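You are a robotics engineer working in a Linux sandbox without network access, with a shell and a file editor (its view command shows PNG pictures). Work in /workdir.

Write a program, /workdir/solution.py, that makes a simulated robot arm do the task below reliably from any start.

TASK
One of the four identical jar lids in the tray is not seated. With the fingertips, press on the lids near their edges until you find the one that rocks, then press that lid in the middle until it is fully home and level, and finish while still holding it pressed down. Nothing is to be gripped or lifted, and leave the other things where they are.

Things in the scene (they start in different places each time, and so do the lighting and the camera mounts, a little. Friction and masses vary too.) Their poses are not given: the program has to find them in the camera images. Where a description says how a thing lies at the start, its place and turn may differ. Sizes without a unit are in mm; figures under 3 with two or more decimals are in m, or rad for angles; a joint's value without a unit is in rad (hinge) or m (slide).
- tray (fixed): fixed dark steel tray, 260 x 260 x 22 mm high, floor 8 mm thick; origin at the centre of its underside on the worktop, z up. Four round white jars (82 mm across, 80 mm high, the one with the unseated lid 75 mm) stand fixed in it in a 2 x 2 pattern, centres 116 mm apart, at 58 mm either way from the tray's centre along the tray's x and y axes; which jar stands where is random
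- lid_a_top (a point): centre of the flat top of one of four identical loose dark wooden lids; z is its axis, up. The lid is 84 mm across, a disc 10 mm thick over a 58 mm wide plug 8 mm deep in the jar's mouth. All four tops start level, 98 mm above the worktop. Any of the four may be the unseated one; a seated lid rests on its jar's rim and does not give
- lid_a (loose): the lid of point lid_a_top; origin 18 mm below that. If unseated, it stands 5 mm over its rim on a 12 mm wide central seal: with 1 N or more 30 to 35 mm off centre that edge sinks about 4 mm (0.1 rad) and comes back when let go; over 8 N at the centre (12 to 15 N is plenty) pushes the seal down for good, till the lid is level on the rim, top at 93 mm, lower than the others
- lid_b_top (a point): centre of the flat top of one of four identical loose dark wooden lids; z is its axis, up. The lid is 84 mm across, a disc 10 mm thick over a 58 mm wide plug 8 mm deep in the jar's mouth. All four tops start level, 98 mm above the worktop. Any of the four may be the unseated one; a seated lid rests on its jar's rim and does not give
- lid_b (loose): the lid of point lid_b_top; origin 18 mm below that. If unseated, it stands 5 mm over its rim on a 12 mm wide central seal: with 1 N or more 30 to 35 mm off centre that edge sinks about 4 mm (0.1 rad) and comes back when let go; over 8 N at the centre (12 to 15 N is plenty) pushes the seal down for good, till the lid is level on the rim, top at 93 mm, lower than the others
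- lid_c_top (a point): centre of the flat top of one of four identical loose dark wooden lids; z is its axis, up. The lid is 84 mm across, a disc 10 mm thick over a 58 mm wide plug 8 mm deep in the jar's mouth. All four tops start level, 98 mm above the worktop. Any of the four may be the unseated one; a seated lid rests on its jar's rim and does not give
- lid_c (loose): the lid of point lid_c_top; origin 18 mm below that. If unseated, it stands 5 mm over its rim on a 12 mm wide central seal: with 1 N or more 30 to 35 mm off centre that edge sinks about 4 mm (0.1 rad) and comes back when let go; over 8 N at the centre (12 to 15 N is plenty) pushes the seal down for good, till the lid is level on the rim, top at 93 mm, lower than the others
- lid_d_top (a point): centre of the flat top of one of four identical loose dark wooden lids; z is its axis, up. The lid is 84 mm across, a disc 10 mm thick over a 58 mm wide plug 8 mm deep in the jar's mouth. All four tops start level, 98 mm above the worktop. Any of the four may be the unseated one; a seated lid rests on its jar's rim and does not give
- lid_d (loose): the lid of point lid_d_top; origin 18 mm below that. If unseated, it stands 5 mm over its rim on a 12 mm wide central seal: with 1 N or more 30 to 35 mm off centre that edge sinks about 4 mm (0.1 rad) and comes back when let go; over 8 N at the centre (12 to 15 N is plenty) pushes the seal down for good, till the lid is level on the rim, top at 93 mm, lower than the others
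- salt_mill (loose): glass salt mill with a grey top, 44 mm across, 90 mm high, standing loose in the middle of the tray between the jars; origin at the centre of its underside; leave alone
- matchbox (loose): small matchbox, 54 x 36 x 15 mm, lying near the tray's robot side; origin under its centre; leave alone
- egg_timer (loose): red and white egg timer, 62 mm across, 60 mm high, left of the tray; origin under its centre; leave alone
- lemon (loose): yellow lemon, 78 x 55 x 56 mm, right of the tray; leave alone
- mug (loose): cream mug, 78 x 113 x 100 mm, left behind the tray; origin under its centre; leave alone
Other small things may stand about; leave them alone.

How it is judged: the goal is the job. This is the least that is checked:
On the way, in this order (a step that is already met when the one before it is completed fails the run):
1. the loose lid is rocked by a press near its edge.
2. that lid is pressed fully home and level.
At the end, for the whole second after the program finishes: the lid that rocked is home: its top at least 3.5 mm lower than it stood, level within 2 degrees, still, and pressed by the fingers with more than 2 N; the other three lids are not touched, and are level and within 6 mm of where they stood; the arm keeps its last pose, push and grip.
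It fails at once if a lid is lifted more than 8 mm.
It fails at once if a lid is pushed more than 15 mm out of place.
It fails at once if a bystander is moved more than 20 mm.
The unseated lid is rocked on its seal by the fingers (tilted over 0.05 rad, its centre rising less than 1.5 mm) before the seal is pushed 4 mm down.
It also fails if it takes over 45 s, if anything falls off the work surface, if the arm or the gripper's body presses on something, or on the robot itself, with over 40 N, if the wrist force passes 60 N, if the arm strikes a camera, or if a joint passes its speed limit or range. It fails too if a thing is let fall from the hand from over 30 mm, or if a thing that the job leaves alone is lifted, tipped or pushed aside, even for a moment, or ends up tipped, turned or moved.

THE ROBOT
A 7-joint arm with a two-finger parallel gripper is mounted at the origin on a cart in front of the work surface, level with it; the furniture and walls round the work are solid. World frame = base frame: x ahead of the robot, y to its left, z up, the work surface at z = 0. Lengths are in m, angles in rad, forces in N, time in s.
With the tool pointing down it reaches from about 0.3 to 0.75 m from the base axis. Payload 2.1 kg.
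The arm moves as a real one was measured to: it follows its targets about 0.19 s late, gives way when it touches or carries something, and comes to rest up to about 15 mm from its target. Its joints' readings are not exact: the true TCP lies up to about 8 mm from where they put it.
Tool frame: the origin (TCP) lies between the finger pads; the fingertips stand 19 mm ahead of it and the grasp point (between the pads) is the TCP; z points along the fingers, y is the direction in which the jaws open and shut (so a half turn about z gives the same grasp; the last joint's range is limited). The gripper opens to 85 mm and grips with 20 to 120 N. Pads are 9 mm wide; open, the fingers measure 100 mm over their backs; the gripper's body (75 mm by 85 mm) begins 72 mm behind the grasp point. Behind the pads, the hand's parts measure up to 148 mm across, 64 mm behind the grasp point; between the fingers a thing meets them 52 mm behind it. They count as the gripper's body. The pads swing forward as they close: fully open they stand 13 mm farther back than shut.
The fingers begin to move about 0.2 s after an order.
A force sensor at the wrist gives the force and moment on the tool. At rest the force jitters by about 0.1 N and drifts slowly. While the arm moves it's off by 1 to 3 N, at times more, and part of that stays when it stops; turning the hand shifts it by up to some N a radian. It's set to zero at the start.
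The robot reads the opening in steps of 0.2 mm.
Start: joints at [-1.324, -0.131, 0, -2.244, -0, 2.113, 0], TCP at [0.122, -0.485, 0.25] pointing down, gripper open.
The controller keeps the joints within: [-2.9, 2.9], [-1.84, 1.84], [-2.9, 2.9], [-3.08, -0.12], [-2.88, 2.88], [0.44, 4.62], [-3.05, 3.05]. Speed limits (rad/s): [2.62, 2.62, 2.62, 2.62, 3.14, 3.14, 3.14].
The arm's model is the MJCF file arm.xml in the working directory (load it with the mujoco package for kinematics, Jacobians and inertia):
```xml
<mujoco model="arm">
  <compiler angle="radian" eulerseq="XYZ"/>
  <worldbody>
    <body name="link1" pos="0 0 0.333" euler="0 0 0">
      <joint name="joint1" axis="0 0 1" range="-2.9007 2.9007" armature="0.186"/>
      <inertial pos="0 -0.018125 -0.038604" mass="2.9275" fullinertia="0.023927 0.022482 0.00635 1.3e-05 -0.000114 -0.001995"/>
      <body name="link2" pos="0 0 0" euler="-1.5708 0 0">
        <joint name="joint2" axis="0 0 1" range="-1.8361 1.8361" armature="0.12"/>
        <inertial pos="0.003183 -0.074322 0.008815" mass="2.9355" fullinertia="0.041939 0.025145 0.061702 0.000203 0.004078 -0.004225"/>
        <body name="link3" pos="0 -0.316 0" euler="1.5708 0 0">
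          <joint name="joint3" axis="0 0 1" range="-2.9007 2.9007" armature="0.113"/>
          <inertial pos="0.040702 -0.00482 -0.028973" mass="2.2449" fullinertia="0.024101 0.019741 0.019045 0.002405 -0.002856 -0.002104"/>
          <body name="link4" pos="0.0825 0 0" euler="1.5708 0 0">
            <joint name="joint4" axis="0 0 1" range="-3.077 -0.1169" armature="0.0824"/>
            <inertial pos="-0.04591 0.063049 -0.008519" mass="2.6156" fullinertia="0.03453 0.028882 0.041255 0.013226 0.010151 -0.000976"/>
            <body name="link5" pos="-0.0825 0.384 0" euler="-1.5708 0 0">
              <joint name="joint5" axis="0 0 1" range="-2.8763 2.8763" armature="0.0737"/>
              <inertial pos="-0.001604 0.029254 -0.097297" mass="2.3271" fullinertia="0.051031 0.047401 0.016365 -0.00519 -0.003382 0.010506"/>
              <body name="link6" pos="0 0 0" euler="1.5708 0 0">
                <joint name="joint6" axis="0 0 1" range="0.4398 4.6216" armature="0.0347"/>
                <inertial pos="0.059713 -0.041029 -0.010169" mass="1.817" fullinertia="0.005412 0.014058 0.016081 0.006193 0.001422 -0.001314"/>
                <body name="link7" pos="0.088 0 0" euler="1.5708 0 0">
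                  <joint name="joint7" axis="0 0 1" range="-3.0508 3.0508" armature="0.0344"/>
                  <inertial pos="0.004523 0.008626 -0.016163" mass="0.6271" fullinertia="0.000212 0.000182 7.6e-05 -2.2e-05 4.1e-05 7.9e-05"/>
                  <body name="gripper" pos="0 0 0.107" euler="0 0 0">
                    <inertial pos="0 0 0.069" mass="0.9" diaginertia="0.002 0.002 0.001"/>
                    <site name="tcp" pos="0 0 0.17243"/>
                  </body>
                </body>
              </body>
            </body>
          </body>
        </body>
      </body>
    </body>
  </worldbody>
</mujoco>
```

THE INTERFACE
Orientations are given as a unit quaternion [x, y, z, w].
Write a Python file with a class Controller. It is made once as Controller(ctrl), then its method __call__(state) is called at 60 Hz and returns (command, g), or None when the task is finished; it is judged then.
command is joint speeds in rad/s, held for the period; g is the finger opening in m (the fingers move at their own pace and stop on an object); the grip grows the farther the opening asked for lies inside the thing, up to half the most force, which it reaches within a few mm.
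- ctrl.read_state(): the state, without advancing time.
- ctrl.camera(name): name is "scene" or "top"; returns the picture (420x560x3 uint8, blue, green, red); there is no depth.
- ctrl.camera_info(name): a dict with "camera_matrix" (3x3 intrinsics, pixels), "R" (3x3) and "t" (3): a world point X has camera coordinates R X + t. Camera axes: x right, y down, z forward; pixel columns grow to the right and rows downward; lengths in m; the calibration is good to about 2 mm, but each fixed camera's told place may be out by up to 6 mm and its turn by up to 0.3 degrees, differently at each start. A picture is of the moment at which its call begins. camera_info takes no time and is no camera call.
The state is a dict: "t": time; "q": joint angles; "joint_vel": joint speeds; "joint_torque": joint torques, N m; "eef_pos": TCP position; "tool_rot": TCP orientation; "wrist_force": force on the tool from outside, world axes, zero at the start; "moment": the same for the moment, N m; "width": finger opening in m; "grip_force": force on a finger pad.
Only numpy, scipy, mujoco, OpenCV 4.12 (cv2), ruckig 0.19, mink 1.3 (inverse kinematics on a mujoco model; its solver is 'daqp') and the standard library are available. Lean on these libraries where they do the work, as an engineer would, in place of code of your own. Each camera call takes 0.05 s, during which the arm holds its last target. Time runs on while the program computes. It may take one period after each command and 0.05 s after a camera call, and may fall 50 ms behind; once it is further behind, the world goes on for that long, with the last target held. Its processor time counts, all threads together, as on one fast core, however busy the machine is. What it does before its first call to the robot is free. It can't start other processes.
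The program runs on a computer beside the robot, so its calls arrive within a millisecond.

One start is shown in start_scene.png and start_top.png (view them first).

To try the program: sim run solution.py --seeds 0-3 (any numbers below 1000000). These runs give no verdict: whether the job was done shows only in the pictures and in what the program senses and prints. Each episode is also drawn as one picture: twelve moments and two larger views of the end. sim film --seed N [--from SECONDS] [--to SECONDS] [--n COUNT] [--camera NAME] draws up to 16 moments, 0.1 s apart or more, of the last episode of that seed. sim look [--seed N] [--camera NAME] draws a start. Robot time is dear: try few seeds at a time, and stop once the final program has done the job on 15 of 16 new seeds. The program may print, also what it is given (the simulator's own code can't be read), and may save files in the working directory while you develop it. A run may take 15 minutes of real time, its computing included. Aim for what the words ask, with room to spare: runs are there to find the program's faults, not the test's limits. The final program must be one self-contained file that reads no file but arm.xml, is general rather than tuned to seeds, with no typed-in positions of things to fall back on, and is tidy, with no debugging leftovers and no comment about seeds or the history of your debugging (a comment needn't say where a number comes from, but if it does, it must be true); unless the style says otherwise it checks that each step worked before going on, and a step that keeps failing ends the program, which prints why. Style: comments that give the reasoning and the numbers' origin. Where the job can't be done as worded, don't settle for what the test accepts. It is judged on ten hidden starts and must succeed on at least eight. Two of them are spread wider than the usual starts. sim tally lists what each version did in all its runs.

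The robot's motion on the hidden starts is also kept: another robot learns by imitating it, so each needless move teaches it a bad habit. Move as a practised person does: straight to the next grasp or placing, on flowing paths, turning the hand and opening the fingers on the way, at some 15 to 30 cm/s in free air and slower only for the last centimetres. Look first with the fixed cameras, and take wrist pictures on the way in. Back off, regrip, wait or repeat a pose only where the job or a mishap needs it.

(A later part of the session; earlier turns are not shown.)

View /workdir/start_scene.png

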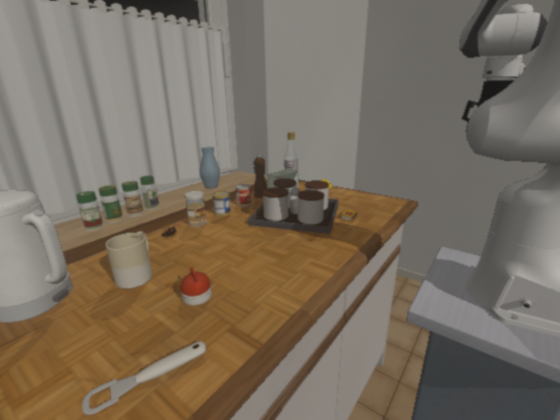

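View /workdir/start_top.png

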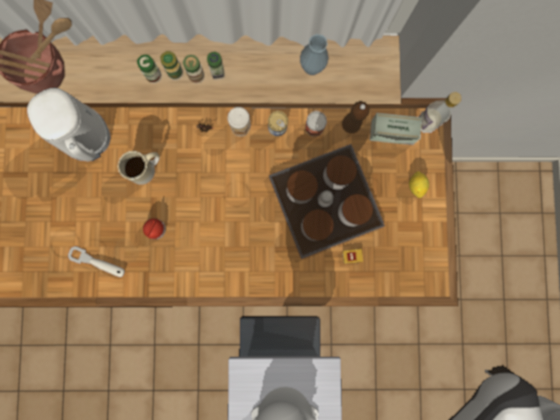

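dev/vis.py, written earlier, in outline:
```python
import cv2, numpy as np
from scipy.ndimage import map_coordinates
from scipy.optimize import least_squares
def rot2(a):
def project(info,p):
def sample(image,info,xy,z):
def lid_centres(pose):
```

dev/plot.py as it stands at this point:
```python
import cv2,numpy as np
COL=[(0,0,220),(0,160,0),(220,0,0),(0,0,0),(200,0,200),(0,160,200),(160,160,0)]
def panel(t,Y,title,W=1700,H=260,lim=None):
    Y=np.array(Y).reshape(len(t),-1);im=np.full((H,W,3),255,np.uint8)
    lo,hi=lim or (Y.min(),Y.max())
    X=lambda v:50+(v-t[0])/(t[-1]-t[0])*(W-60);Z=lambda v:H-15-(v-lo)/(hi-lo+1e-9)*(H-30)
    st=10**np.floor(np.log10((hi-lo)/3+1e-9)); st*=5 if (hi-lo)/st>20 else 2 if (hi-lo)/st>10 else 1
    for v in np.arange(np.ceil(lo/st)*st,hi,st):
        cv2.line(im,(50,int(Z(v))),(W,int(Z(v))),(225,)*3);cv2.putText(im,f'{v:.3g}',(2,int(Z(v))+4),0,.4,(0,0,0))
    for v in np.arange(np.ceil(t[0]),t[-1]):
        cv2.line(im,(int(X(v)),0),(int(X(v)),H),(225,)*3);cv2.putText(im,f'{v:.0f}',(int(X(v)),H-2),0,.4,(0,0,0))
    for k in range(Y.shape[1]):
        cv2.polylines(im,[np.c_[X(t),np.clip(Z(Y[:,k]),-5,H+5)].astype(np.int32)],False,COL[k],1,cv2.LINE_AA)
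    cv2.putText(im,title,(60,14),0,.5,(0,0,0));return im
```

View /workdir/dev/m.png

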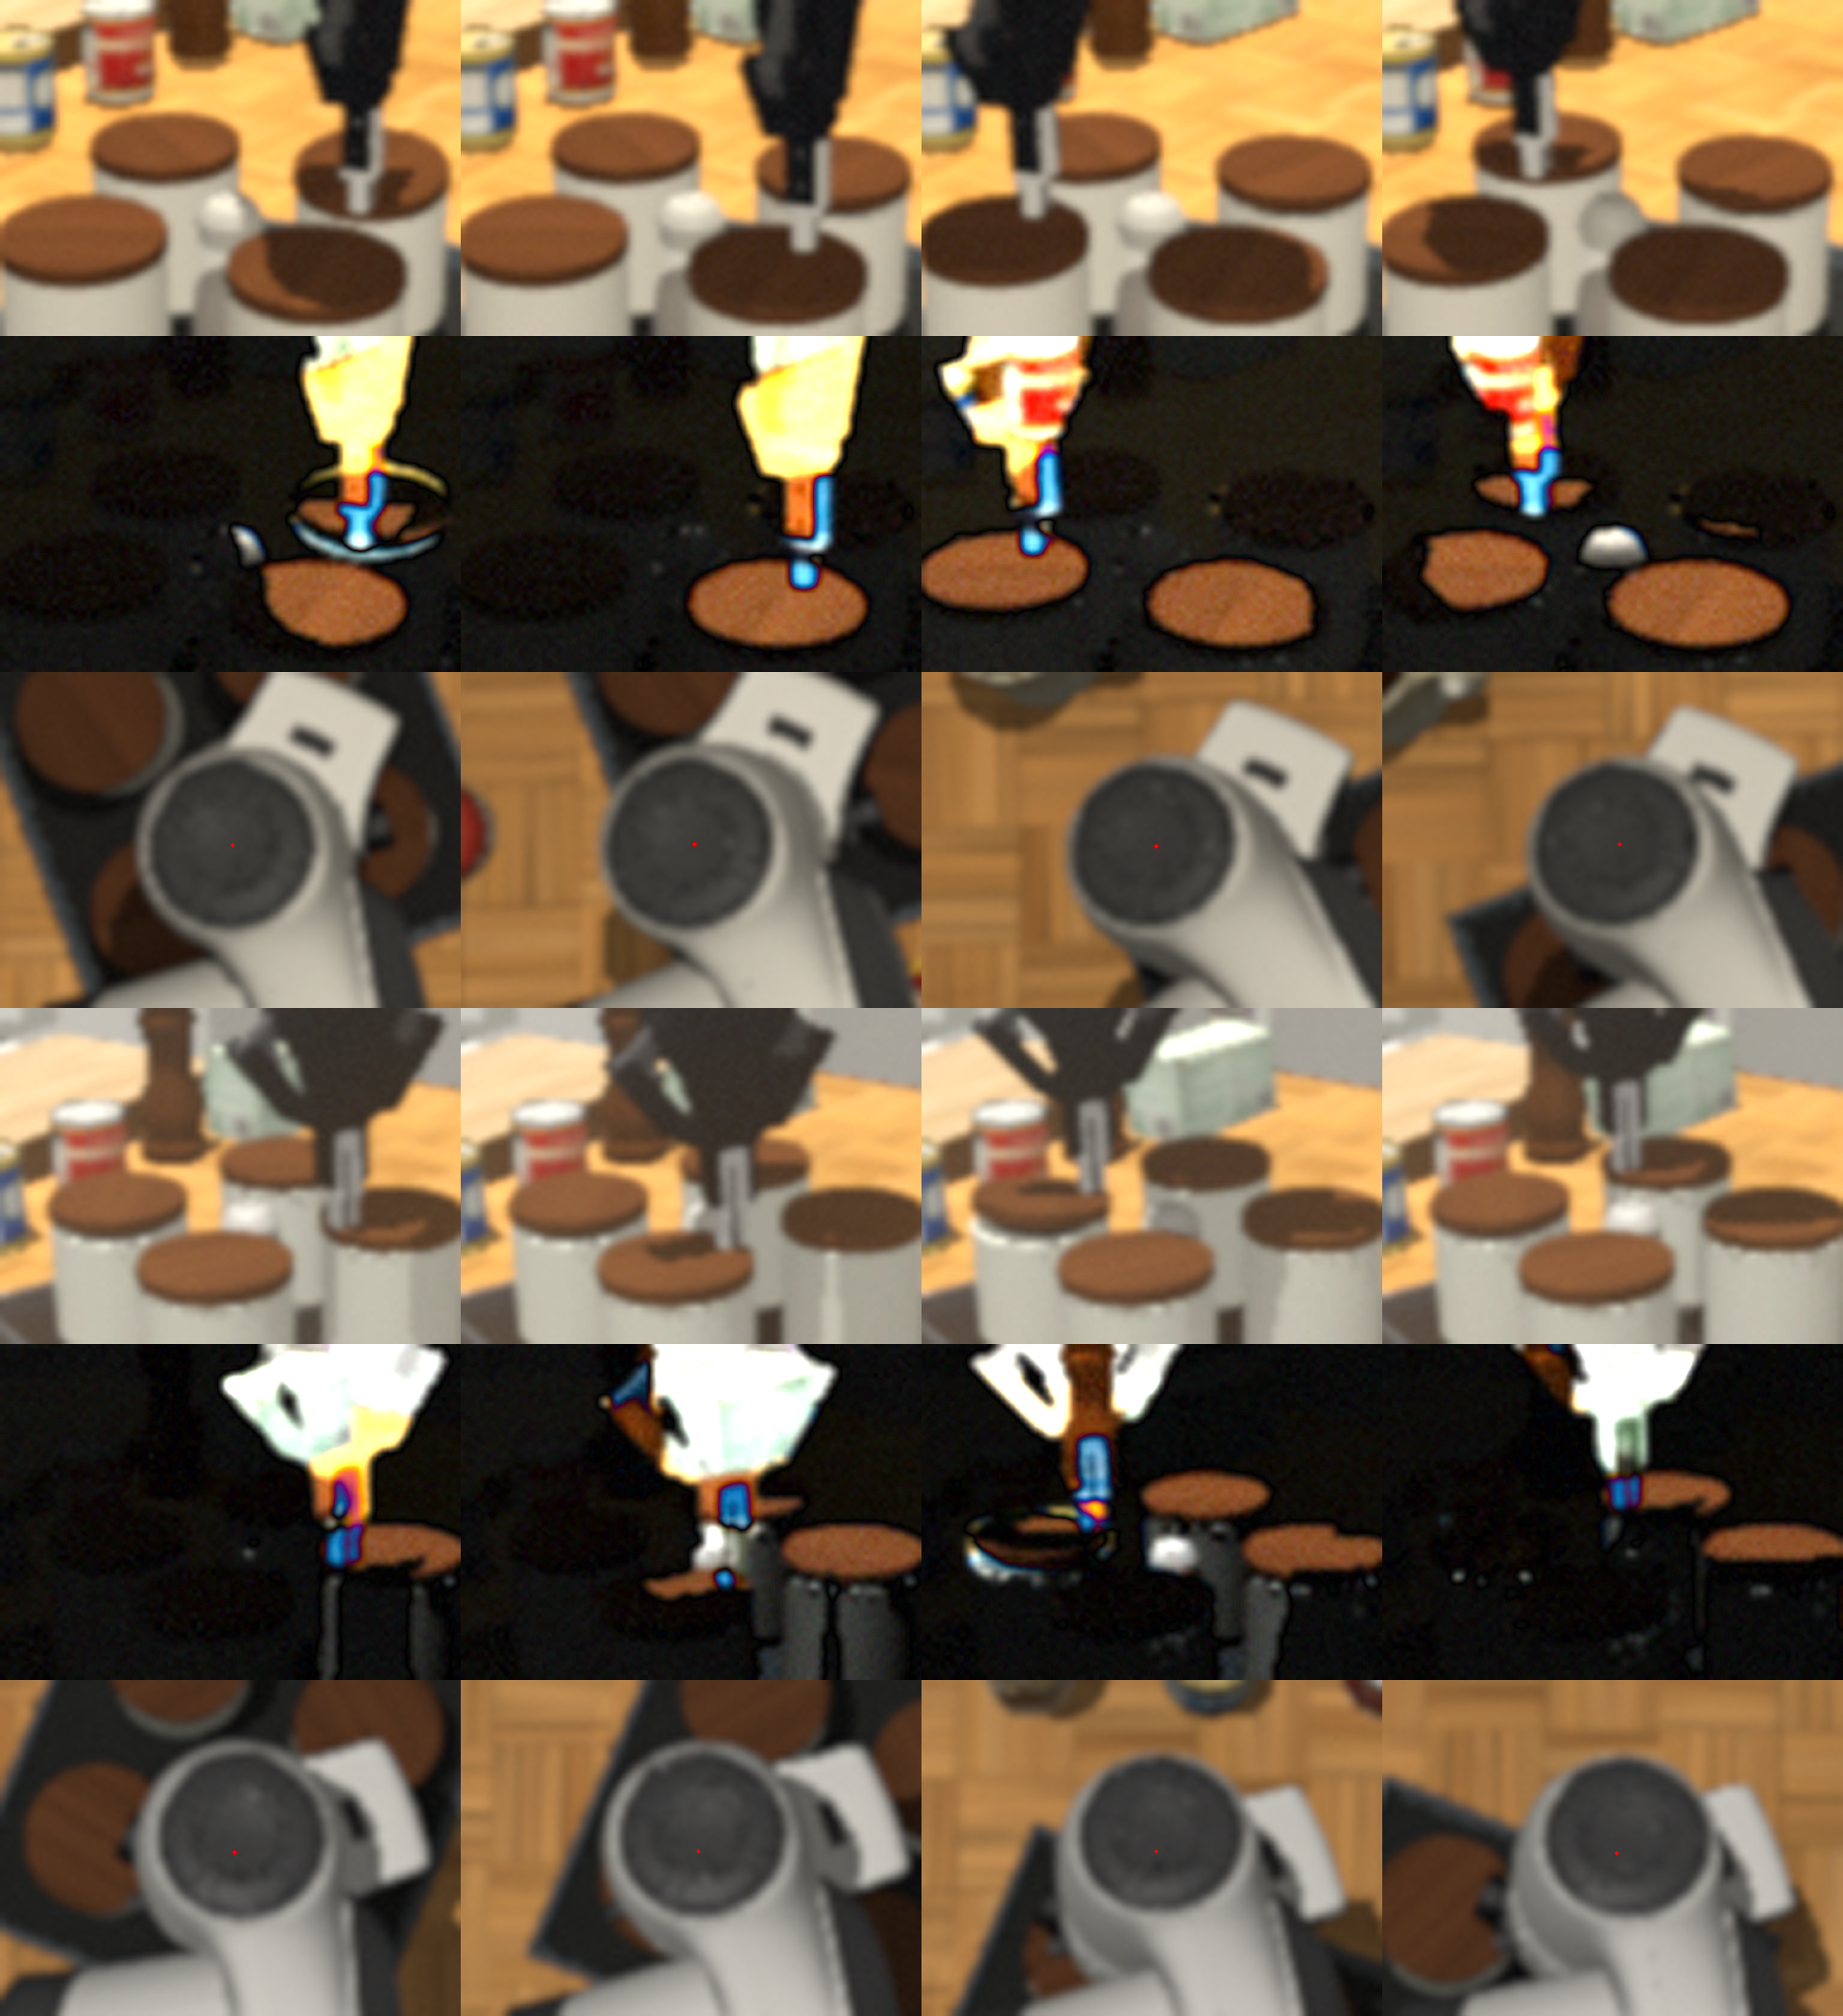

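```bash
cd /workdir; cat > dev/id.py <<'E'
import pickle,sys,mujoco
from vis import *
from plot import panel
from scipy.signal import savgol_filter as sg
from scipy.spatial.transform import Rotation as Ro
np.set_printoptions(precision=4,suppress=True,linewidth=150)
out=[]
for f in sys.argv[1:]:
    pose,L,pics,si,ti=pickle.load(open(f,'rb'))
    A=lambda k:np.array([l[k] for l in L]);t=A('t');q=A('q');qt=A('qt')
    v=sg(q,9,3,deriv=1,delta=1/60,axis=0);a=sg(q,15,3,deriv=2,delta=1/60,axis=0)
    ok=np.abs(A('wrist_force')[:,2])<2
    for j in range(7):
        m=ok&(np.abs(v[:,j])>0.005)
        X=np.c_[v[:,j],np.sign(v[:,j]),a[:,j],np.ones(len(t))][m]
        c,*_=np.linalg.lstsq(X,(qt-q)[m,j],rcond=None);print(j,m.sum(),c,np.std(X@c-(qt-q)[m,j]))
    for tag,st,sc,tp in pics[1:]:
        R=Ro.from_quat(st['tool_rot']).as_matrix()
        p=st['eef_pos']-R[:,2]*.36
        g=tp.mean(2)
        a_=np.linspace(0,2*np.pi,48,endpoint=False); rays=np.stack([np.cos(a_),np.sin(a_)],-1);c=p[:2].copy();r0=.032
        for it in range(5):
            radii=r0+np.linspace(-1,1,41)*(.008 if it<2 else .004)
            prof=sample(g,ti,c+rays[:,None]*radii[:,None],p[2])
            w=np.maximum(np.gradient(prof,axis=-1),0)**2+1e-9
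            e=c+rays*((w*radii).sum(-1)/w.sum(-1))[:,None]
            fit=least_squares(lambda x:np.linalg.norm(e-x[:2],axis=1)-x[2],[*c,r0],loss='soft_l1',f_scale=3e-4);c=fit.x[:2];r0=fit.x[2]
        print(tag,'pos',p,'tilt',R[:2,2],'off',(c-p[:2])*1e3,'r',r0*1e3,np.std(fit.fun)*1e3)
for j in range(7): out.append(panel(t,np.c_[(qt-q)[:,j],v[:,j]*.19],f'j{j}',lim=(-.04,.04),H=220))
cv2.imwrite('dev/m.png',np.vstack(out))
E
python dev/id.py dev/e1_180.pkl dev/e1_54.pkl
```

View /workdir/dev/m.png

```text
0 413 [0.1722 0.0108 0.0216 0.0051] 0.005944539532168687
1 763 [ 0.2645  0.018   0.034  -0.004 ] 0.008279451774467615
2 496 [ 0.1679  0.0088  0.0135 -0.0043] 0.0028211596345338406
3 645 [0.2589 0.0149 0.027  0.001 ] 0.00914847261469542
4 645 [ 0.1866  0.0242  0.0172 -0.0021] 0.004694309261012509
5 629 [ 0.1966  0.0208  0.0214 -0.0085] 0.006682716198090456
6 620 [ 0.1878  0.0271  0.014  -0.0011] 0.005855316801009026
mv0 pos [0.4474 0.1314 0.5036] tilt [-0.008   0.0053] off [-3.7201  2.0036] r 32.62451409533016 0.5284548186941627
hold0 pos [0.4559 0.1361 0.4748] tilt [-0.0097  0.0054] off [-3.9404  2.1828] r 32.499361807140886 0.5508226930200107
mv1 pos [0.4358 0.1811 0.5013] tilt [0.0069 0.0072] off [-3.0978  1.4705] r 32.776426390553034 0.4835783694460291
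hold1 pos [0.434  0.1845 0.4797] tilt [-0.0081 -0.0009] off [-3.2316  1.6893] r 32.622788527236914 0.4093479592951964
mv2 pos [0.5368 0.2163 0.5024] tilt [0.0036 0.0209] off [-3.834   2.0893] r 32.31707950840162 0.3661459774304664
hold2 pos [0.5451 0.2222 0.4802] tilt [-0.0125  0.002 ] off [-4.1909  1.7527] r 32.06848529723392 0.43420033607478187
mv3 pos [0.5625 0.177  0.4995] tilt [0.0087 0.0049] off [-4.3567  1.9767] r 32.19917416321697 0.38412386705275764
hold3 pos [0.56   0.1752 0.48  ] tilt [-0.0121  0.0031] off [-4.4687  2.2036] r 32.19224822106611 0.3717146161290821
0 526 [ 0.1707  0.0146  0.0224 -0.0004] 0.006149336912221928
1 794 [ 0.2659  0.0175  0.0333 -0.0021] 0.007404176975275188
2 590 [ 0.1731  0.0086  0.0168 -0.0038] 0.0032103275255433196
3 794 [ 0.2525  0.019   0.0269 -0.    ] 0.008716789080396753
4 683 [ 0.1792  0.0227  0.0177 -0.0016] 0.0051622164235560425
5 614 [ 0.2057  0.0208  0.0224 -0.0093] 0.006203407449612074
6 455 [0.162  0.0251 0.0086 0.0039] 0.006758428266214945
mv0 pos [0.4913 0.0484 0.5036] tilt [-0.0073  0.0054] off [ 2.5961 -1.3479] r 32.68502619122352 0.37298312451211735
hold0 pos [0.4997 0.0535 0.4798] tilt [-0.0096  0.0034] off [ 2.6603 -1.4356] r 32.649312375999926 0.31971788134723544
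mv1 pos [0.5069 0.0953 0.5027] tilt [0.0119 0.0103] off [ 3.2352 -1.8429] r 32.66094196981835 0.32256316613017
hold1 pos [0.517  0.0996 0.48  ] tilt [-0.0094 -0.0009] off [ 2.8506 -1.9157] r 32.36877739310995 0.29989449358365666
mv2 pos [0.6142 0.052  0.5027] tilt [0.0093 0.016 ] off [ 2.489  -1.2565] r 32.379738831472324 0.4871995650110818
hold2 pos [0.6253 0.0529 0.4766] tilt [-0.0134  0.0011] off [ 1.8566 -1.5132] r 32.05120079176682 0.6016360315851387
mv3 pos [0.6091 0.0107 0.5001] tilt [-0.0103 -0.0089] off [ 1.8942 -1.1792] r 32.272501330044605 0.5696023968585452
hold3 pos [0.6039 0.0058 0.4802] tilt [-0.0119  0.0084] off [ 1.9414 -1.1345] r 32.30532745828754 0.5775718620834197
```

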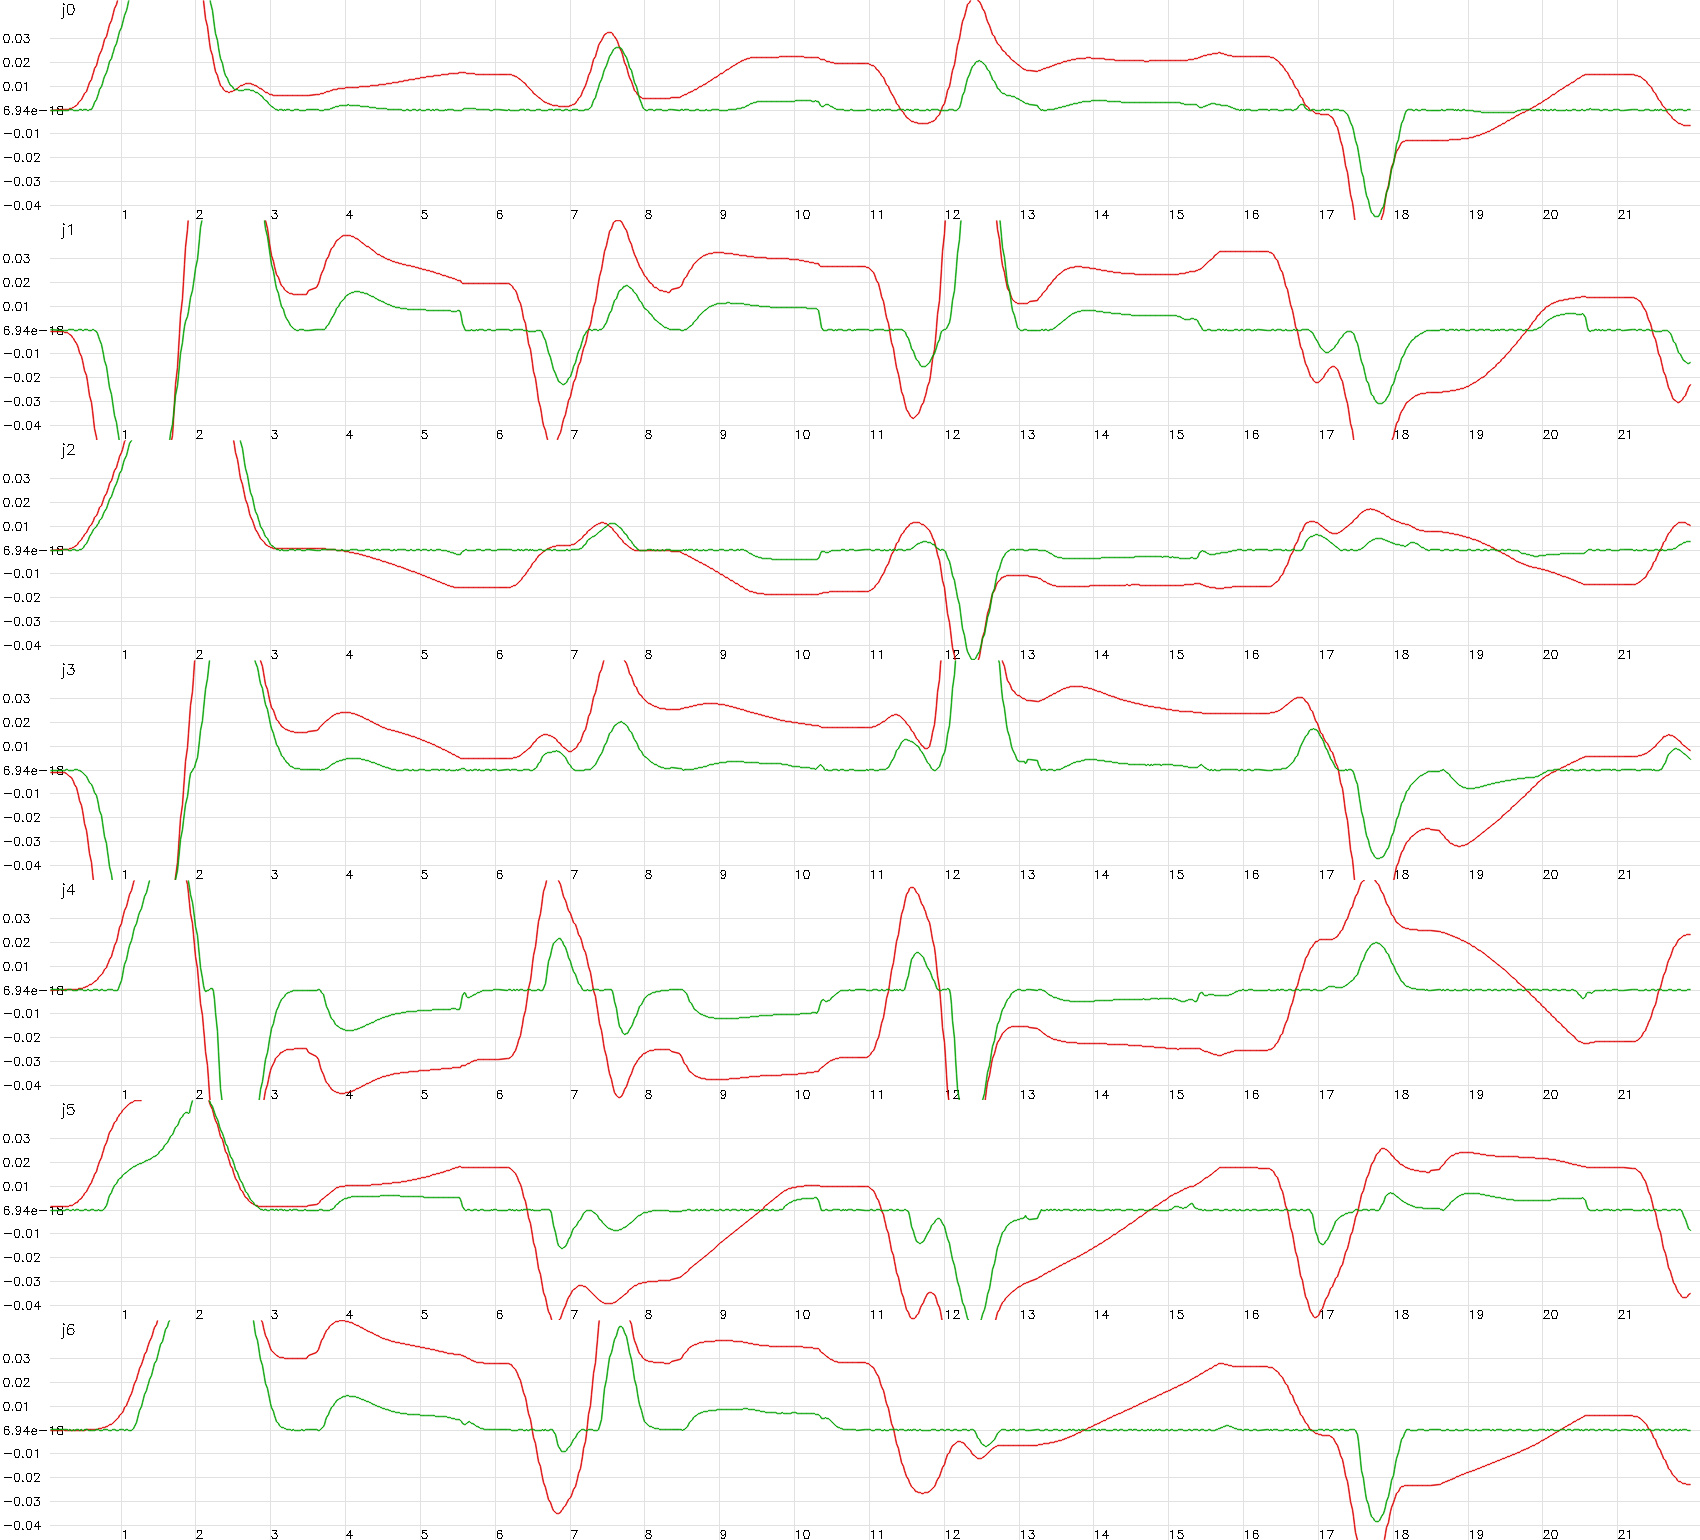

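```bash
cd /workdir; cat > solution.py <<'E'
"""Find the jar lid that rocks, press it home and keep it pressed.

1. The top camera gives the tray's pose, and with it the four lid centres.
2. On the way in, the same camera looks at the wrist. Seeing hand and lids through
   one camera cancels most of its mounting error and of the joint readings' error.
3. The shut fingertips press one lid after another near its edge. All tops start
   level, so the lid that stops the fingers lower than another is the one that rocks.
4. That lid is pressed in the middle, under force control, until it has sunk home.
"""
import cv2
import mink
import mujoco
import numpy as np
import ruckig
from scipy.interpolate import BPoly
from scipy.ndimage import map_coordinates
from scipy.optimize import least_squares
from scipy.spatial.transform import Rotation

DT = 1 / 60

# Sizes from the task description, in m.
LID_RADIUS = 0.042
LID_TOP = 0.098
JAR_OFFSET = 0.058
FINGERTIP = 0.019
SEAL_TRAVEL = 0.005
TCP_ERROR = 0.008

CORNERS = np.array([[-1, -1], [-1, 1], [1, 1], [1, -1]])
EDGE_OFFSET = 0.0325

CAP_RADIUS = 0.0325
CAP_HEIGHT = 0.355

JOINT_LAG = np.array([0.17, 0.26, 0.17, 0.25, 0.18, 0.20, 0.18])
JOINT_INERTIA = np.array([0.022, 0.033, 0.015, 0.027, 0.017, 0.022, 0.012])
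JOINT_FRICTION = np.array([0.012, 0.017, 0.009, 0.016, 0.023, 0.021, 0.026])
POSITION_GAIN = 1.5
SPEED_GAIN = 0.08
MAX_COMMAND = 1.8

TRAVEL_LIMITS = (0.27, 0.8, 5.0)
TOUCH_SPEED = 0.02
HOP_HEIGHT = 0.02
GATE = 0.006

TOUCH_FORCE = 2.5
PROBE_FORCE = 4.0
HOME_FORCE = 14.0
ROCK_DEPTH = 0.0018
HOME_DEPTH = 0.0042


class Failure(Exception):
    """A step that could not be completed; the message says why."""


# ---------------------------------------------------------------- vision

def project(info, points):
    """Pixel positions of world points."""
    h = (points @ info["R"].T + info["t"]) @ info["camera_matrix"].T
    return h[..., :2] / h[..., 2:]


def sample(image, info, xy, z):
    """Values of a one-channel image at points of the level plane at height z."""
    uv = project(info, np.concatenate([xy, np.full(xy.shape[:-1] + (1,), z)], -1))
    return map_coordinates(image, [uv[..., 1], uv[..., 0]], order=1, mode="nearest")


def plan_view(image, info, centre, half_size, z, cell):
    """The plane at height z around centre as a metric grid: its points and values."""
    axes = [c + np.arange(-h, h, cell) for c, h in zip(centre, half_size)]
    grid = np.stack(np.meshgrid(*axes, indexing="ij"), -1)
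    return grid, sample(image, info, grid, z)


def disc_score(plan, radius, cell):
    """How well each cell is the centre of a bright disc: 1 for a perfect outline.

    Only the gradient's direction counts, so the score does not depend on the lighting.
    """
    gradient = np.array(np.gradient(cv2.GaussianBlur(plan, (0, 0), 0.8)))
    gradient /= np.hypot(*gradient) + 3.0  # grey levels; keeps pixel noise from voting
    n = int(radius / cell) + 3
    offsets = np.mgrid[-n:n + 1, -n:n + 1] * cell
    r = np.hypot(*offsets) + 1e-9
    ring = np.exp(-0.5 * ((r - radius) / cell) ** 2)
    inward = (-ring / ring.sum() * offsets / r).astype(np.float32)
    return sum(cv2.filter2D(g, -1, k) for g, k in zip(gradient, inward))


def fit_discs(image, info, centres_of, guess, radius, z):
    """Refine the parameters that place bright discs, from their sub-pixel outlines."""
    angles = np.linspace(0, 2 * np.pi, 48, endpoint=False)
    rays = np.stack([np.cos(angles), np.sin(angles)], -1)
    radii = radius + np.linspace(-0.005, 0.005, 21)
    for _ in range(2):
        centres = centres_of(guess)[:, None]
        profiles = sample(image, info, centres[:, None] + rays[:, None] * radii[:, None], z)
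        fall = np.maximum(-np.gradient(profiles, axis=-1), 0) ** 2 + 1e-9
        outline = centres + rays * (fall @ radii / fall.sum(-1))[..., None]

        def misfit(p):
            return (np.linalg.norm(outline - centres_of(p)[:, None], axis=-1) - radius).ravel()

        guess = least_squares(misfit, guess, loss="soft_l1", f_scale=0.0005, max_nfev=6).x
    return guess


def turn(angle):
    return np.array([[np.cos(angle), -np.sin(angle)], [np.sin(angle), np.cos(angle)]])


def lid_centres(tray):
    """The four lid centres for a tray pose (x, y, yaw)."""
    return tray[:2] + JAR_OFFSET * CORNERS @ turn(tray[2]).T


def find_tray(picture, info):
    """Tray pose (x, y, yaw) from the top picture, or None if four lids are not seen."""
    # Red minus blue is high on the brown lids, near zero on dark tray and white jars.
    redness = picture[..., 2].astype(np.float32) - picture[..., 0]
    cell = 0.004
    # The search covers all that the arm can reach ahead of it.
    grid, plan = plan_view(redness, info, (0.5, 0.0), (0.4, 0.7), LID_TOP, cell)
    discs = disc_score(plan, LID_RADIUS, cell)
    best, tray = 0.0, None
    for yaw in np.radians(np.arange(-45, 45, 3)):  # the pattern repeats every 90 degrees
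        shifts = np.rint(lid_centres(np.array([0, 0, yaw])) / cell).astype(int)
        score = np.min([np.roll(discs, -s, (0, 1)) for s in shifts], 0)
        at = np.unravel_index(score.argmax(), score.shape)
        if score[at] > best:
            best, tray = score[at], np.append(grid[at], yaw)
    print("tray score", best)
    if best < 0.4:
        return None
    return fit_discs(redness, info, lid_centres, tray, LID_RADIUS, LID_TOP)


def find_hand_offset(picture, info, state):
    """Where the top camera sees the wrist, less where the joints put it; None if unseen."""
    cap = state["eef_pos"] - Rotation.from_quat(state["tool_rot"]).apply([0, 0, CAP_HEIGHT])
    darkness = -picture[..., 1].astype(np.float32)
    cell = 0.002
    grid, plan = plan_view(darkness, info, cap[:2], (0.06, 0.06), cap[2], cell)
    score = disc_score(plan, CAP_RADIUS, cell)
    score[np.linalg.norm(grid - cap[:2], axis=-1) > 0.02] = 0
    at = np.unravel_index(score.argmax(), score.shape)
    print("cap score", score[at])
    if score[at] < 0.5:
        return None
    return fit_discs(darkness, info, np.atleast_2d, grid[at], CAP_RADIUS, cap[2]) - cap[:2]


# ---------------------------------------------------------------- motion

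def smoothstep(u):
    u = np.clip(u, 0, 1)
    return u ** 3 * (10 - 15 * u + 6 * u ** 2)


def heading(state):
    """Yaw of the downward-pointing tool."""
    x_axis = Rotation.from_quat(state["tool_rot"]).apply([1, 0, 0])
    return np.arctan2(x_axis[1], x_axis[0])


class Approach:
    """One unbroken path to a press: across, curving down, then on down at touch speed."""

    def __init__(self, state, spot, yaw, gate, apex=None):
        self.start = np.append(state["eef_pos"][:2], heading(state))
        self.change = np.append(spot, yaw) - self.start
        self.length = max(np.linalg.norm(self.change[:2]), 1e-3)
        request = ruckig.InputParameter(1)
        request.target_position = [self.length]
        request.max_velocity, request.max_acceleration, request.max_jerk = (
            [limit] for limit in TRAVEL_LIMITS)
        self.across = ruckig.Trajectory(1)
        ruckig.Ruckig(1).calculate(request, self.across)

        self.delay = 0.0 if apex is None else 0.25
        self.arrival = self.delay + self.across.duration + 0.15
        knots = {0.0: [state["eef_pos"][2], 0, 0], self.arrival: [gate, -TOUCH_SPEED, 0]}
        if apex is not None:
            knots[self.arrival / 2] = [apex, 0]
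        times = sorted(knots)
        self.height = BPoly.from_derivatives(times, [knots[t] for t in times])

    def __call__(self, t):
        """TCP position and yaw at time t."""
        covered = self.across.at_time(np.clip(t - self.delay, 0, self.across.duration))[0][0]
        x, y, yaw = self.start + self.change * covered / self.length
        z = self.height(min(t, self.arrival)) - TOUCH_SPEED * max(t - self.arrival, 0)
        return np.array([x, y, z]), yaw


class Arm:
    """Turns tool motions into joint speeds, keeping track of the joint target they sum to."""

    def __init__(self):
        model = mujoco.MjModel.from_xml_path("arm.xml")
        self.config = mink.Configuration(model)
        self.tool = mink.FrameTask("tcp", "site", position_cost=1.0, orientation_cost=1.0)
        # Seven joints leave one freedom; it is spent on keeping the elbow up (joint 3 at 0).
        self.elbow = mink.PostureTask(model, cost=[0, 0, 0.1, 0, 0, 0, 0])
        self.elbow.set_target(np.zeros(7))
        self.limits = [mink.ConfigurationLimit(model)]
        self.target = None

    def solve(self, position, yaw):
        down = mink.SO3.from_rpy_radians(np.pi, 0, yaw)
        self.tool.set_target(mink.SE3.from_rotation_and_translation(down, position))
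        for _ in range(2):
            speed = mink.solve_ik(self.config, [self.tool, self.elbow], DT, "daqp",
                                  damping=1e-8, limits=self.limits)
            self.config.integrate_inplace(speed, DT)
        return self.config.q

    def begin(self, state):
        """Start a path from rest where the arm is now."""
        if self.target is None:
            self.target = state["q"].copy()
        self.config.update(state["q"])
        self.wanted = self.solve(state["eef_pos"], heading(state))
        self.speed = np.zeros(7)
        self.time = state["t"] - DT
        self.leftover = self.target - self.wanted - POSITION_GAIN * (self.wanted - state["q"])

    def follow(self, state, position, yaw):
        """Joint speeds that keep the tool on a path in free air."""
        dt = state["t"] - self.time
        wanted = self.solve(position, yaw)
        speed = (wanted - self.wanted) / dt
        acceleration = (speed - self.speed) / dt
        self.time, self.wanted, self.speed = state["t"], wanted, speed
        self.leftover *= np.exp(-dt / 0.1)
        lead = (JOINT_LAG * speed + JOINT_INERTIA * acceleration
                + JOINT_FRICTION * np.tanh(speed / 0.015))
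        feedback = POSITION_GAIN * (wanted - state["q"]) + SPEED_GAIN * (speed - state["joint_vel"])
        return self.send((wanted + lead + feedback + self.leftover - self.target) / DT)

    def nudge(self, state, velocity):
        """Joint speeds that shift the tool's target; in contact this changes the force."""
        self.config.update(state["q"])
        jacobian = self.config.get_frame_jacobian("tcp", "site")
        in_tool = Rotation.from_quat(state["tool_rot"]).inv().apply(velocity)
        return self.send(np.linalg.pinv(jacobian) @ np.append(in_tool, np.zeros(3)))

    def send(self, speeds):
        speeds = np.clip(speeds, -MAX_COMMAND, MAX_COMMAND)
        self.target = self.target + speeds * DT
        return speeds


# ---------------------------------------------------------------- task

class Controller:
    """The steps are generators that yield one joint-speed command per period."""

    def __init__(self, ctrl):
        self.ctrl = ctrl
        self.arm = Arm()
        self.state = None
        self.yaw = None
        self.offset = None
        self.tare = np.zeros(3)
        self.heights = {}
        self.steps = self.run()

    def __call__(self, state):
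        self.state = state
        try:
            return next(self.steps), 0.0  # the fingers shut on the way in and stay shut
        except StopIteration:
            return None
        except Failure as failure:
            print(f"Stopped: {failure}.")
            return None

    @property
    def z(self):
        return self.state["eef_pos"][2]

    @property
    def force(self):
        return self.state["wrist_force"] - self.tare

    def look(self, camera):
        return self.ctrl.camera(camera), self.ctrl.camera_info(camera)

    def run(self):
        for _ in range(3):
            tray = find_tray(*self.look("top"))
            yield np.zeros(7)
            if tray is not None:
                break
        else:
            raise Failure("the four lids were not found in the top picture")
        self.tray = tray
        self.yaw = np.arctan2(tray[1], tray[0])
        centres = lid_centres(tray)
        inward = -CORNERS[:, 1:] * turn(tray[2])[:, 1]
        for side in (inward, -inward):
            for lid in range(4):
                yield from self.probe(lid, centres[lid] + EDGE_OFFSET * side[lid])
                lowest = min(self.heights, key=self.heights.get)
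                if max(self.heights.values()) - self.heights[lowest] > ROCK_DEPTH:
                    yield from self.press_home(lowest, centres[lowest])
                    return
        raise Failure("no lid rocked")

    def touch(self, spot):
        first = not self.heights
        level = LID_TOP + FINGERTIP if first else max(self.heights.values())
        doubt = TCP_ERROR if first else SEAL_TRAVEL if len(self.heights) == 1 else 0.0
        known = np.zeros(2) if self.offset is None else self.offset
        path = Approach(self.state, spot - known, self.yaw, level + doubt + GATE,
                        None if first else level + doubt + HOP_HEIGHT)
        self.arm.begin(self.state)
        start, seen_at, free = self.state["t"], None, []
        while True:
            t = self.state["t"] - start
            position, yaw = path(t)
            if seen_at is not None:
                position[:2] -= self.offset * smoothstep((t - seen_at) / 0.6)
            if t > path.arrival - 0.25:
                if len(free) >= 12:
                    self.tare = np.median(free, axis=0)
                    if self.force[2] > TOUCH_FORCE:
                        return
                if len(free) < 24:
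                    free.append(self.state["wrist_force"])
            if position[2] < level - doubt - 2 * SEAL_TRAVEL:
                raise Failure("the fingertips found no lid")
            yield self.arm.follow(self.state, position, yaw)
            if self.offset is None and t > path.arrival - 0.7:
                state = self.state
                self.offset = find_hand_offset(*self.look("top"), state)
                print("offset", self.offset)
                seen_at = t
                self.state = self.ctrl.read_state()

    def push(self, force):
        error = self.force - [0, 0, force]
        return self.arm.nudge(self.state, np.clip(error * [0.002, 0.002, 0.004], -0.03, 0.03))

    def probe(self, lid, spot):
        yield from self.touch(spot)
        recent = []
        for _ in range(90):
            recent.append((self.z, self.force[2]))
            z, force = np.transpose(recent[-8:])
            if len(recent) >= 8 and np.ptp(z) < 0.0002 and force.mean() > TOUCH_FORCE:
                self.heights[lid] = z.mean()
                print(lid, self.state["t"], z.mean(), self.force, self.state["eef_pos"][:2] + self.offset - spot)
                return
            yield self.push(PROBE_FORCE)
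        raise Failure("no steady press")

    def press_home(self, lid, centre):
        yield from self.touch(centre)
        level = max(self.heights.values())
        print("centre touch", self.z - level, self.state["eef_pos"][:2] + self.offset - centre)
        recent = []
        for _ in range(300):
            recent.append((self.z, self.force[2]))
            z, force = np.transpose(recent[-15:])
            if (len(recent) >= 15 and np.ptp(z) < 0.0001 and force.mean() > HOME_FORCE - 1.5
                    and level - z.mean() > HOME_DEPTH):
                print("home", lid, level - z.mean(), self.force, self.state["eef_pos"][:2] + self.offset - centre)
                return
            yield self.push(HOME_FORCE)
        raise Failure("the lid did not go home")
E
cat > dev/wrap.py <<'E'

import pickle as _pk, time as _tm
_C=Controller
class Controller(_C):
    def __init__(s,ctrl):
        super().__init__(ctrl); s.L=[]; s.P=[]; s.ref=np.full(3,np.nan)
        f=s.arm.follow
        def follow(st,p,y): s.ref=p.copy(); return f(st,p,y)
        s.arm.follow=follow
    def look(s,c):
        st=s.ctrl.read_state(); r=super().look(c); s.P.append((c,st,r)); return r
    def probe(s,lid,spot,*a):
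        r=yield from super().probe(lid,spot,*a)
        if EXTRA:
            s.look('scene'); yield np.zeros(7)
        return r
    def run(s):
        if EXTRA: s.look('scene')
        yield from super().run()
    def __call__(s,st):
        t0=_tm.process_time(); s.ref=np.full(3,np.nan); r=super().__call__(st)
        s.L.append(dict(st,ref=s.ref,cmd=np.zeros(7) if r is None else r[0],cpu=_tm.process_time()-t0,tare=s.tare))
        if r is None:
            s.look('top'); s.look('scene'); tray=find_tray(*[p for p in s.P if p[0]=='top'][0][2])
            n=f'/workdir/dev/log/{tray[0]*1e3:.0f}_{tray[1]*1e3:.0f}.pkl'; print(n)
            _pk.dump(dict(L=s.L,P=s.P,tray=tray,heights=s.heights,offset=s.offset),open(n,'wb'))
        return r
E
mkdir -p dev/log; cat > dev/go.sh <<'E'
cd /workdir; (cat solution.py; echo "EXTRA=${2:-0}"; cat dev/wrap.py) > dev/logged.py; sim run dev/logged.py --seeds $1
E
cat > dev/p3.py <<'E'
import pickle,sys
from plot import *
out=[]
for f in sys.argv[1:]:
    L=pickle.load(open(f,'rb'))['L']
    A=lambda k:np.array([l[k] for l in L]);t=A('t');p=A('eef_pos');ref=np.where(np.isnan(A('ref')),p,A('ref'))
    print('cpu',np.sort(A('cpu'))[-5:],np.median(A('cpu')))
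    v=np.gradient(p,t,axis=0)
    out+=[panel(t,np.c_[p[:,2],ref[:,2]]*1e3,'z',lim=(110,150),H=200),panel(t,A('wrist_force')-A('tare'),'F',H=200),panel(t,(p-ref)*1e3,'err',lim=(-10,10),H=170),panel(t,np.c_[v,np.linalg.norm(v,axis=1)],'v',H=170),panel(t,A('cmd'),'cmd',H=170)]
cv2.imwrite('dev/m.png',np.vstack(out))
E
python - <<'E'
# offline check of the servo against the fitted joint model, before spending robot time
import sys,pickle,glob,numpy as np,mujoco
import solution as S
from scipy.spatial.transform import Rotation as Ro
D=pickle.load(open(sorted(glob.glob('dev/grab_*.pkl'))[1],'rb'))
for f in sorted(glob.glob('dev/grab_*.pkl')):
    d=pickle.load(open(f,'rb'));print(S.find_tray(*d['top']))
pose,L,pics,si,ti=pickle.load(open('dev/e1_54.pkl','rb'))
for tag,st,sc,tp in pics[1:4]: print(S.find_hand_offset(tp,ti,st))
a=S.Arm();st=dict(D['state']);a.begin(st);p=S.Approach(st,np.array([.5,0.1]),0.2,.135);print(p.arrival)
for i in range(200):
    st['t']+=S.DT;c=a.follow(st,*p(i*S.DT));st['q']=a.wanted;st['joint_vel']=a.speed
    if i%20==0:print(np.round(c,2),np.round(a.wanted,2))
E
```

```text
tray score 0.73782563
[0.4956877  0.17981414 0.35826065]
tray score 0.76683766
[ 0.55777105  0.0542233  -0.38521885]
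tray score 0.76311547
[ 0.57979035 -0.0466302  -0.32668704]
tray score 0.7566285
[0.56123189 0.0450147  0.06915892]
tray score 0.7846315
[ 0.58155984 -0.09791877 -0.33930659]
tray score 0.7786627
[ 0.60977679  0.04428271 -0.1748418 ]
tray score 0.72658956
[ 0.56981159 -0.11239563 -0.09819182]
tray score 0.7734188
[ 0.54625061 -0.00131066 -0.21657575]
tray score 0.8058006
[0.57360223 0.15318593 0.22729357]
tray score 0.7756498
[0.61435063 0.0208502  0.21900781]
tray score 0.73542106
[ 0.54934262 -0.06305555 -0.28141442]
tray score 0.7551804
[ 0.58490586 -0.00267606 -0.37585124]
cap score 0.7741941
[ 0.00287784 -0.0014059 ]
cap score 0.770805
[ 0.00292156 -0.00145323]
cap score 0.7575902
[ 0.00345698 -0.00170969]
3.2260224304629976
[-0.01 -0.04  0.02 -0.05 -0.02  0.06  0.01] [-1.32 -0.13 -0.   -2.25 -0.    2.11  0.  ]
[ 0.62 -0.74  0.   -0.77 -0.    0.04 -0.17] [-1.28 -0.18  0.   -2.3  -0.    2.12 -0.02]
[ 0.6  -0.31  0.   -0.36  0.    0.04  0.01] [-1.13 -0.33  0.   -2.47 -0.    2.13 -0.05]
[ 0.7  -0.09  0.   -0.22 -0.    0.11  0.12] [-0.93 -0.45  0.   -2.6  -0.    2.15 -0.05]
[ 0.74  0.18 -0.   -0.04 -0.    0.19  0.16] [-0.7  -0.51  0.   -2.69 -0.    2.18 -0.02]
[ 0.69  0.4   0.    0.62 -0.    0.23  0.11] [-0.46 -0.48 -0.   -2.72 -0.    2.24  0.03]
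[ 0.59  0.51  0.    0.36 -0.    0.16 -0.  ] [-0.23 -0.37 -0.   -2.68 -0.    2.31  0.06]
[ 0.47  0.54  0.    0.52  0.    0.04 -0.13] [-0.03 -0.22 -0.   -2.59 -0.    2.37  0.06]
[ 0.08  0.02  0.    0.08  0.   -0.36 -0.11] [ 0.13 -0.04 -0.   -2.43 -0.    2.39  0.03]
[ 0.03  0.14 -0.    0.01 -0.    0.04  0.23] [ 0.2   0.05 -0.   -2.34 -0.    2.39 -0.  ]
```

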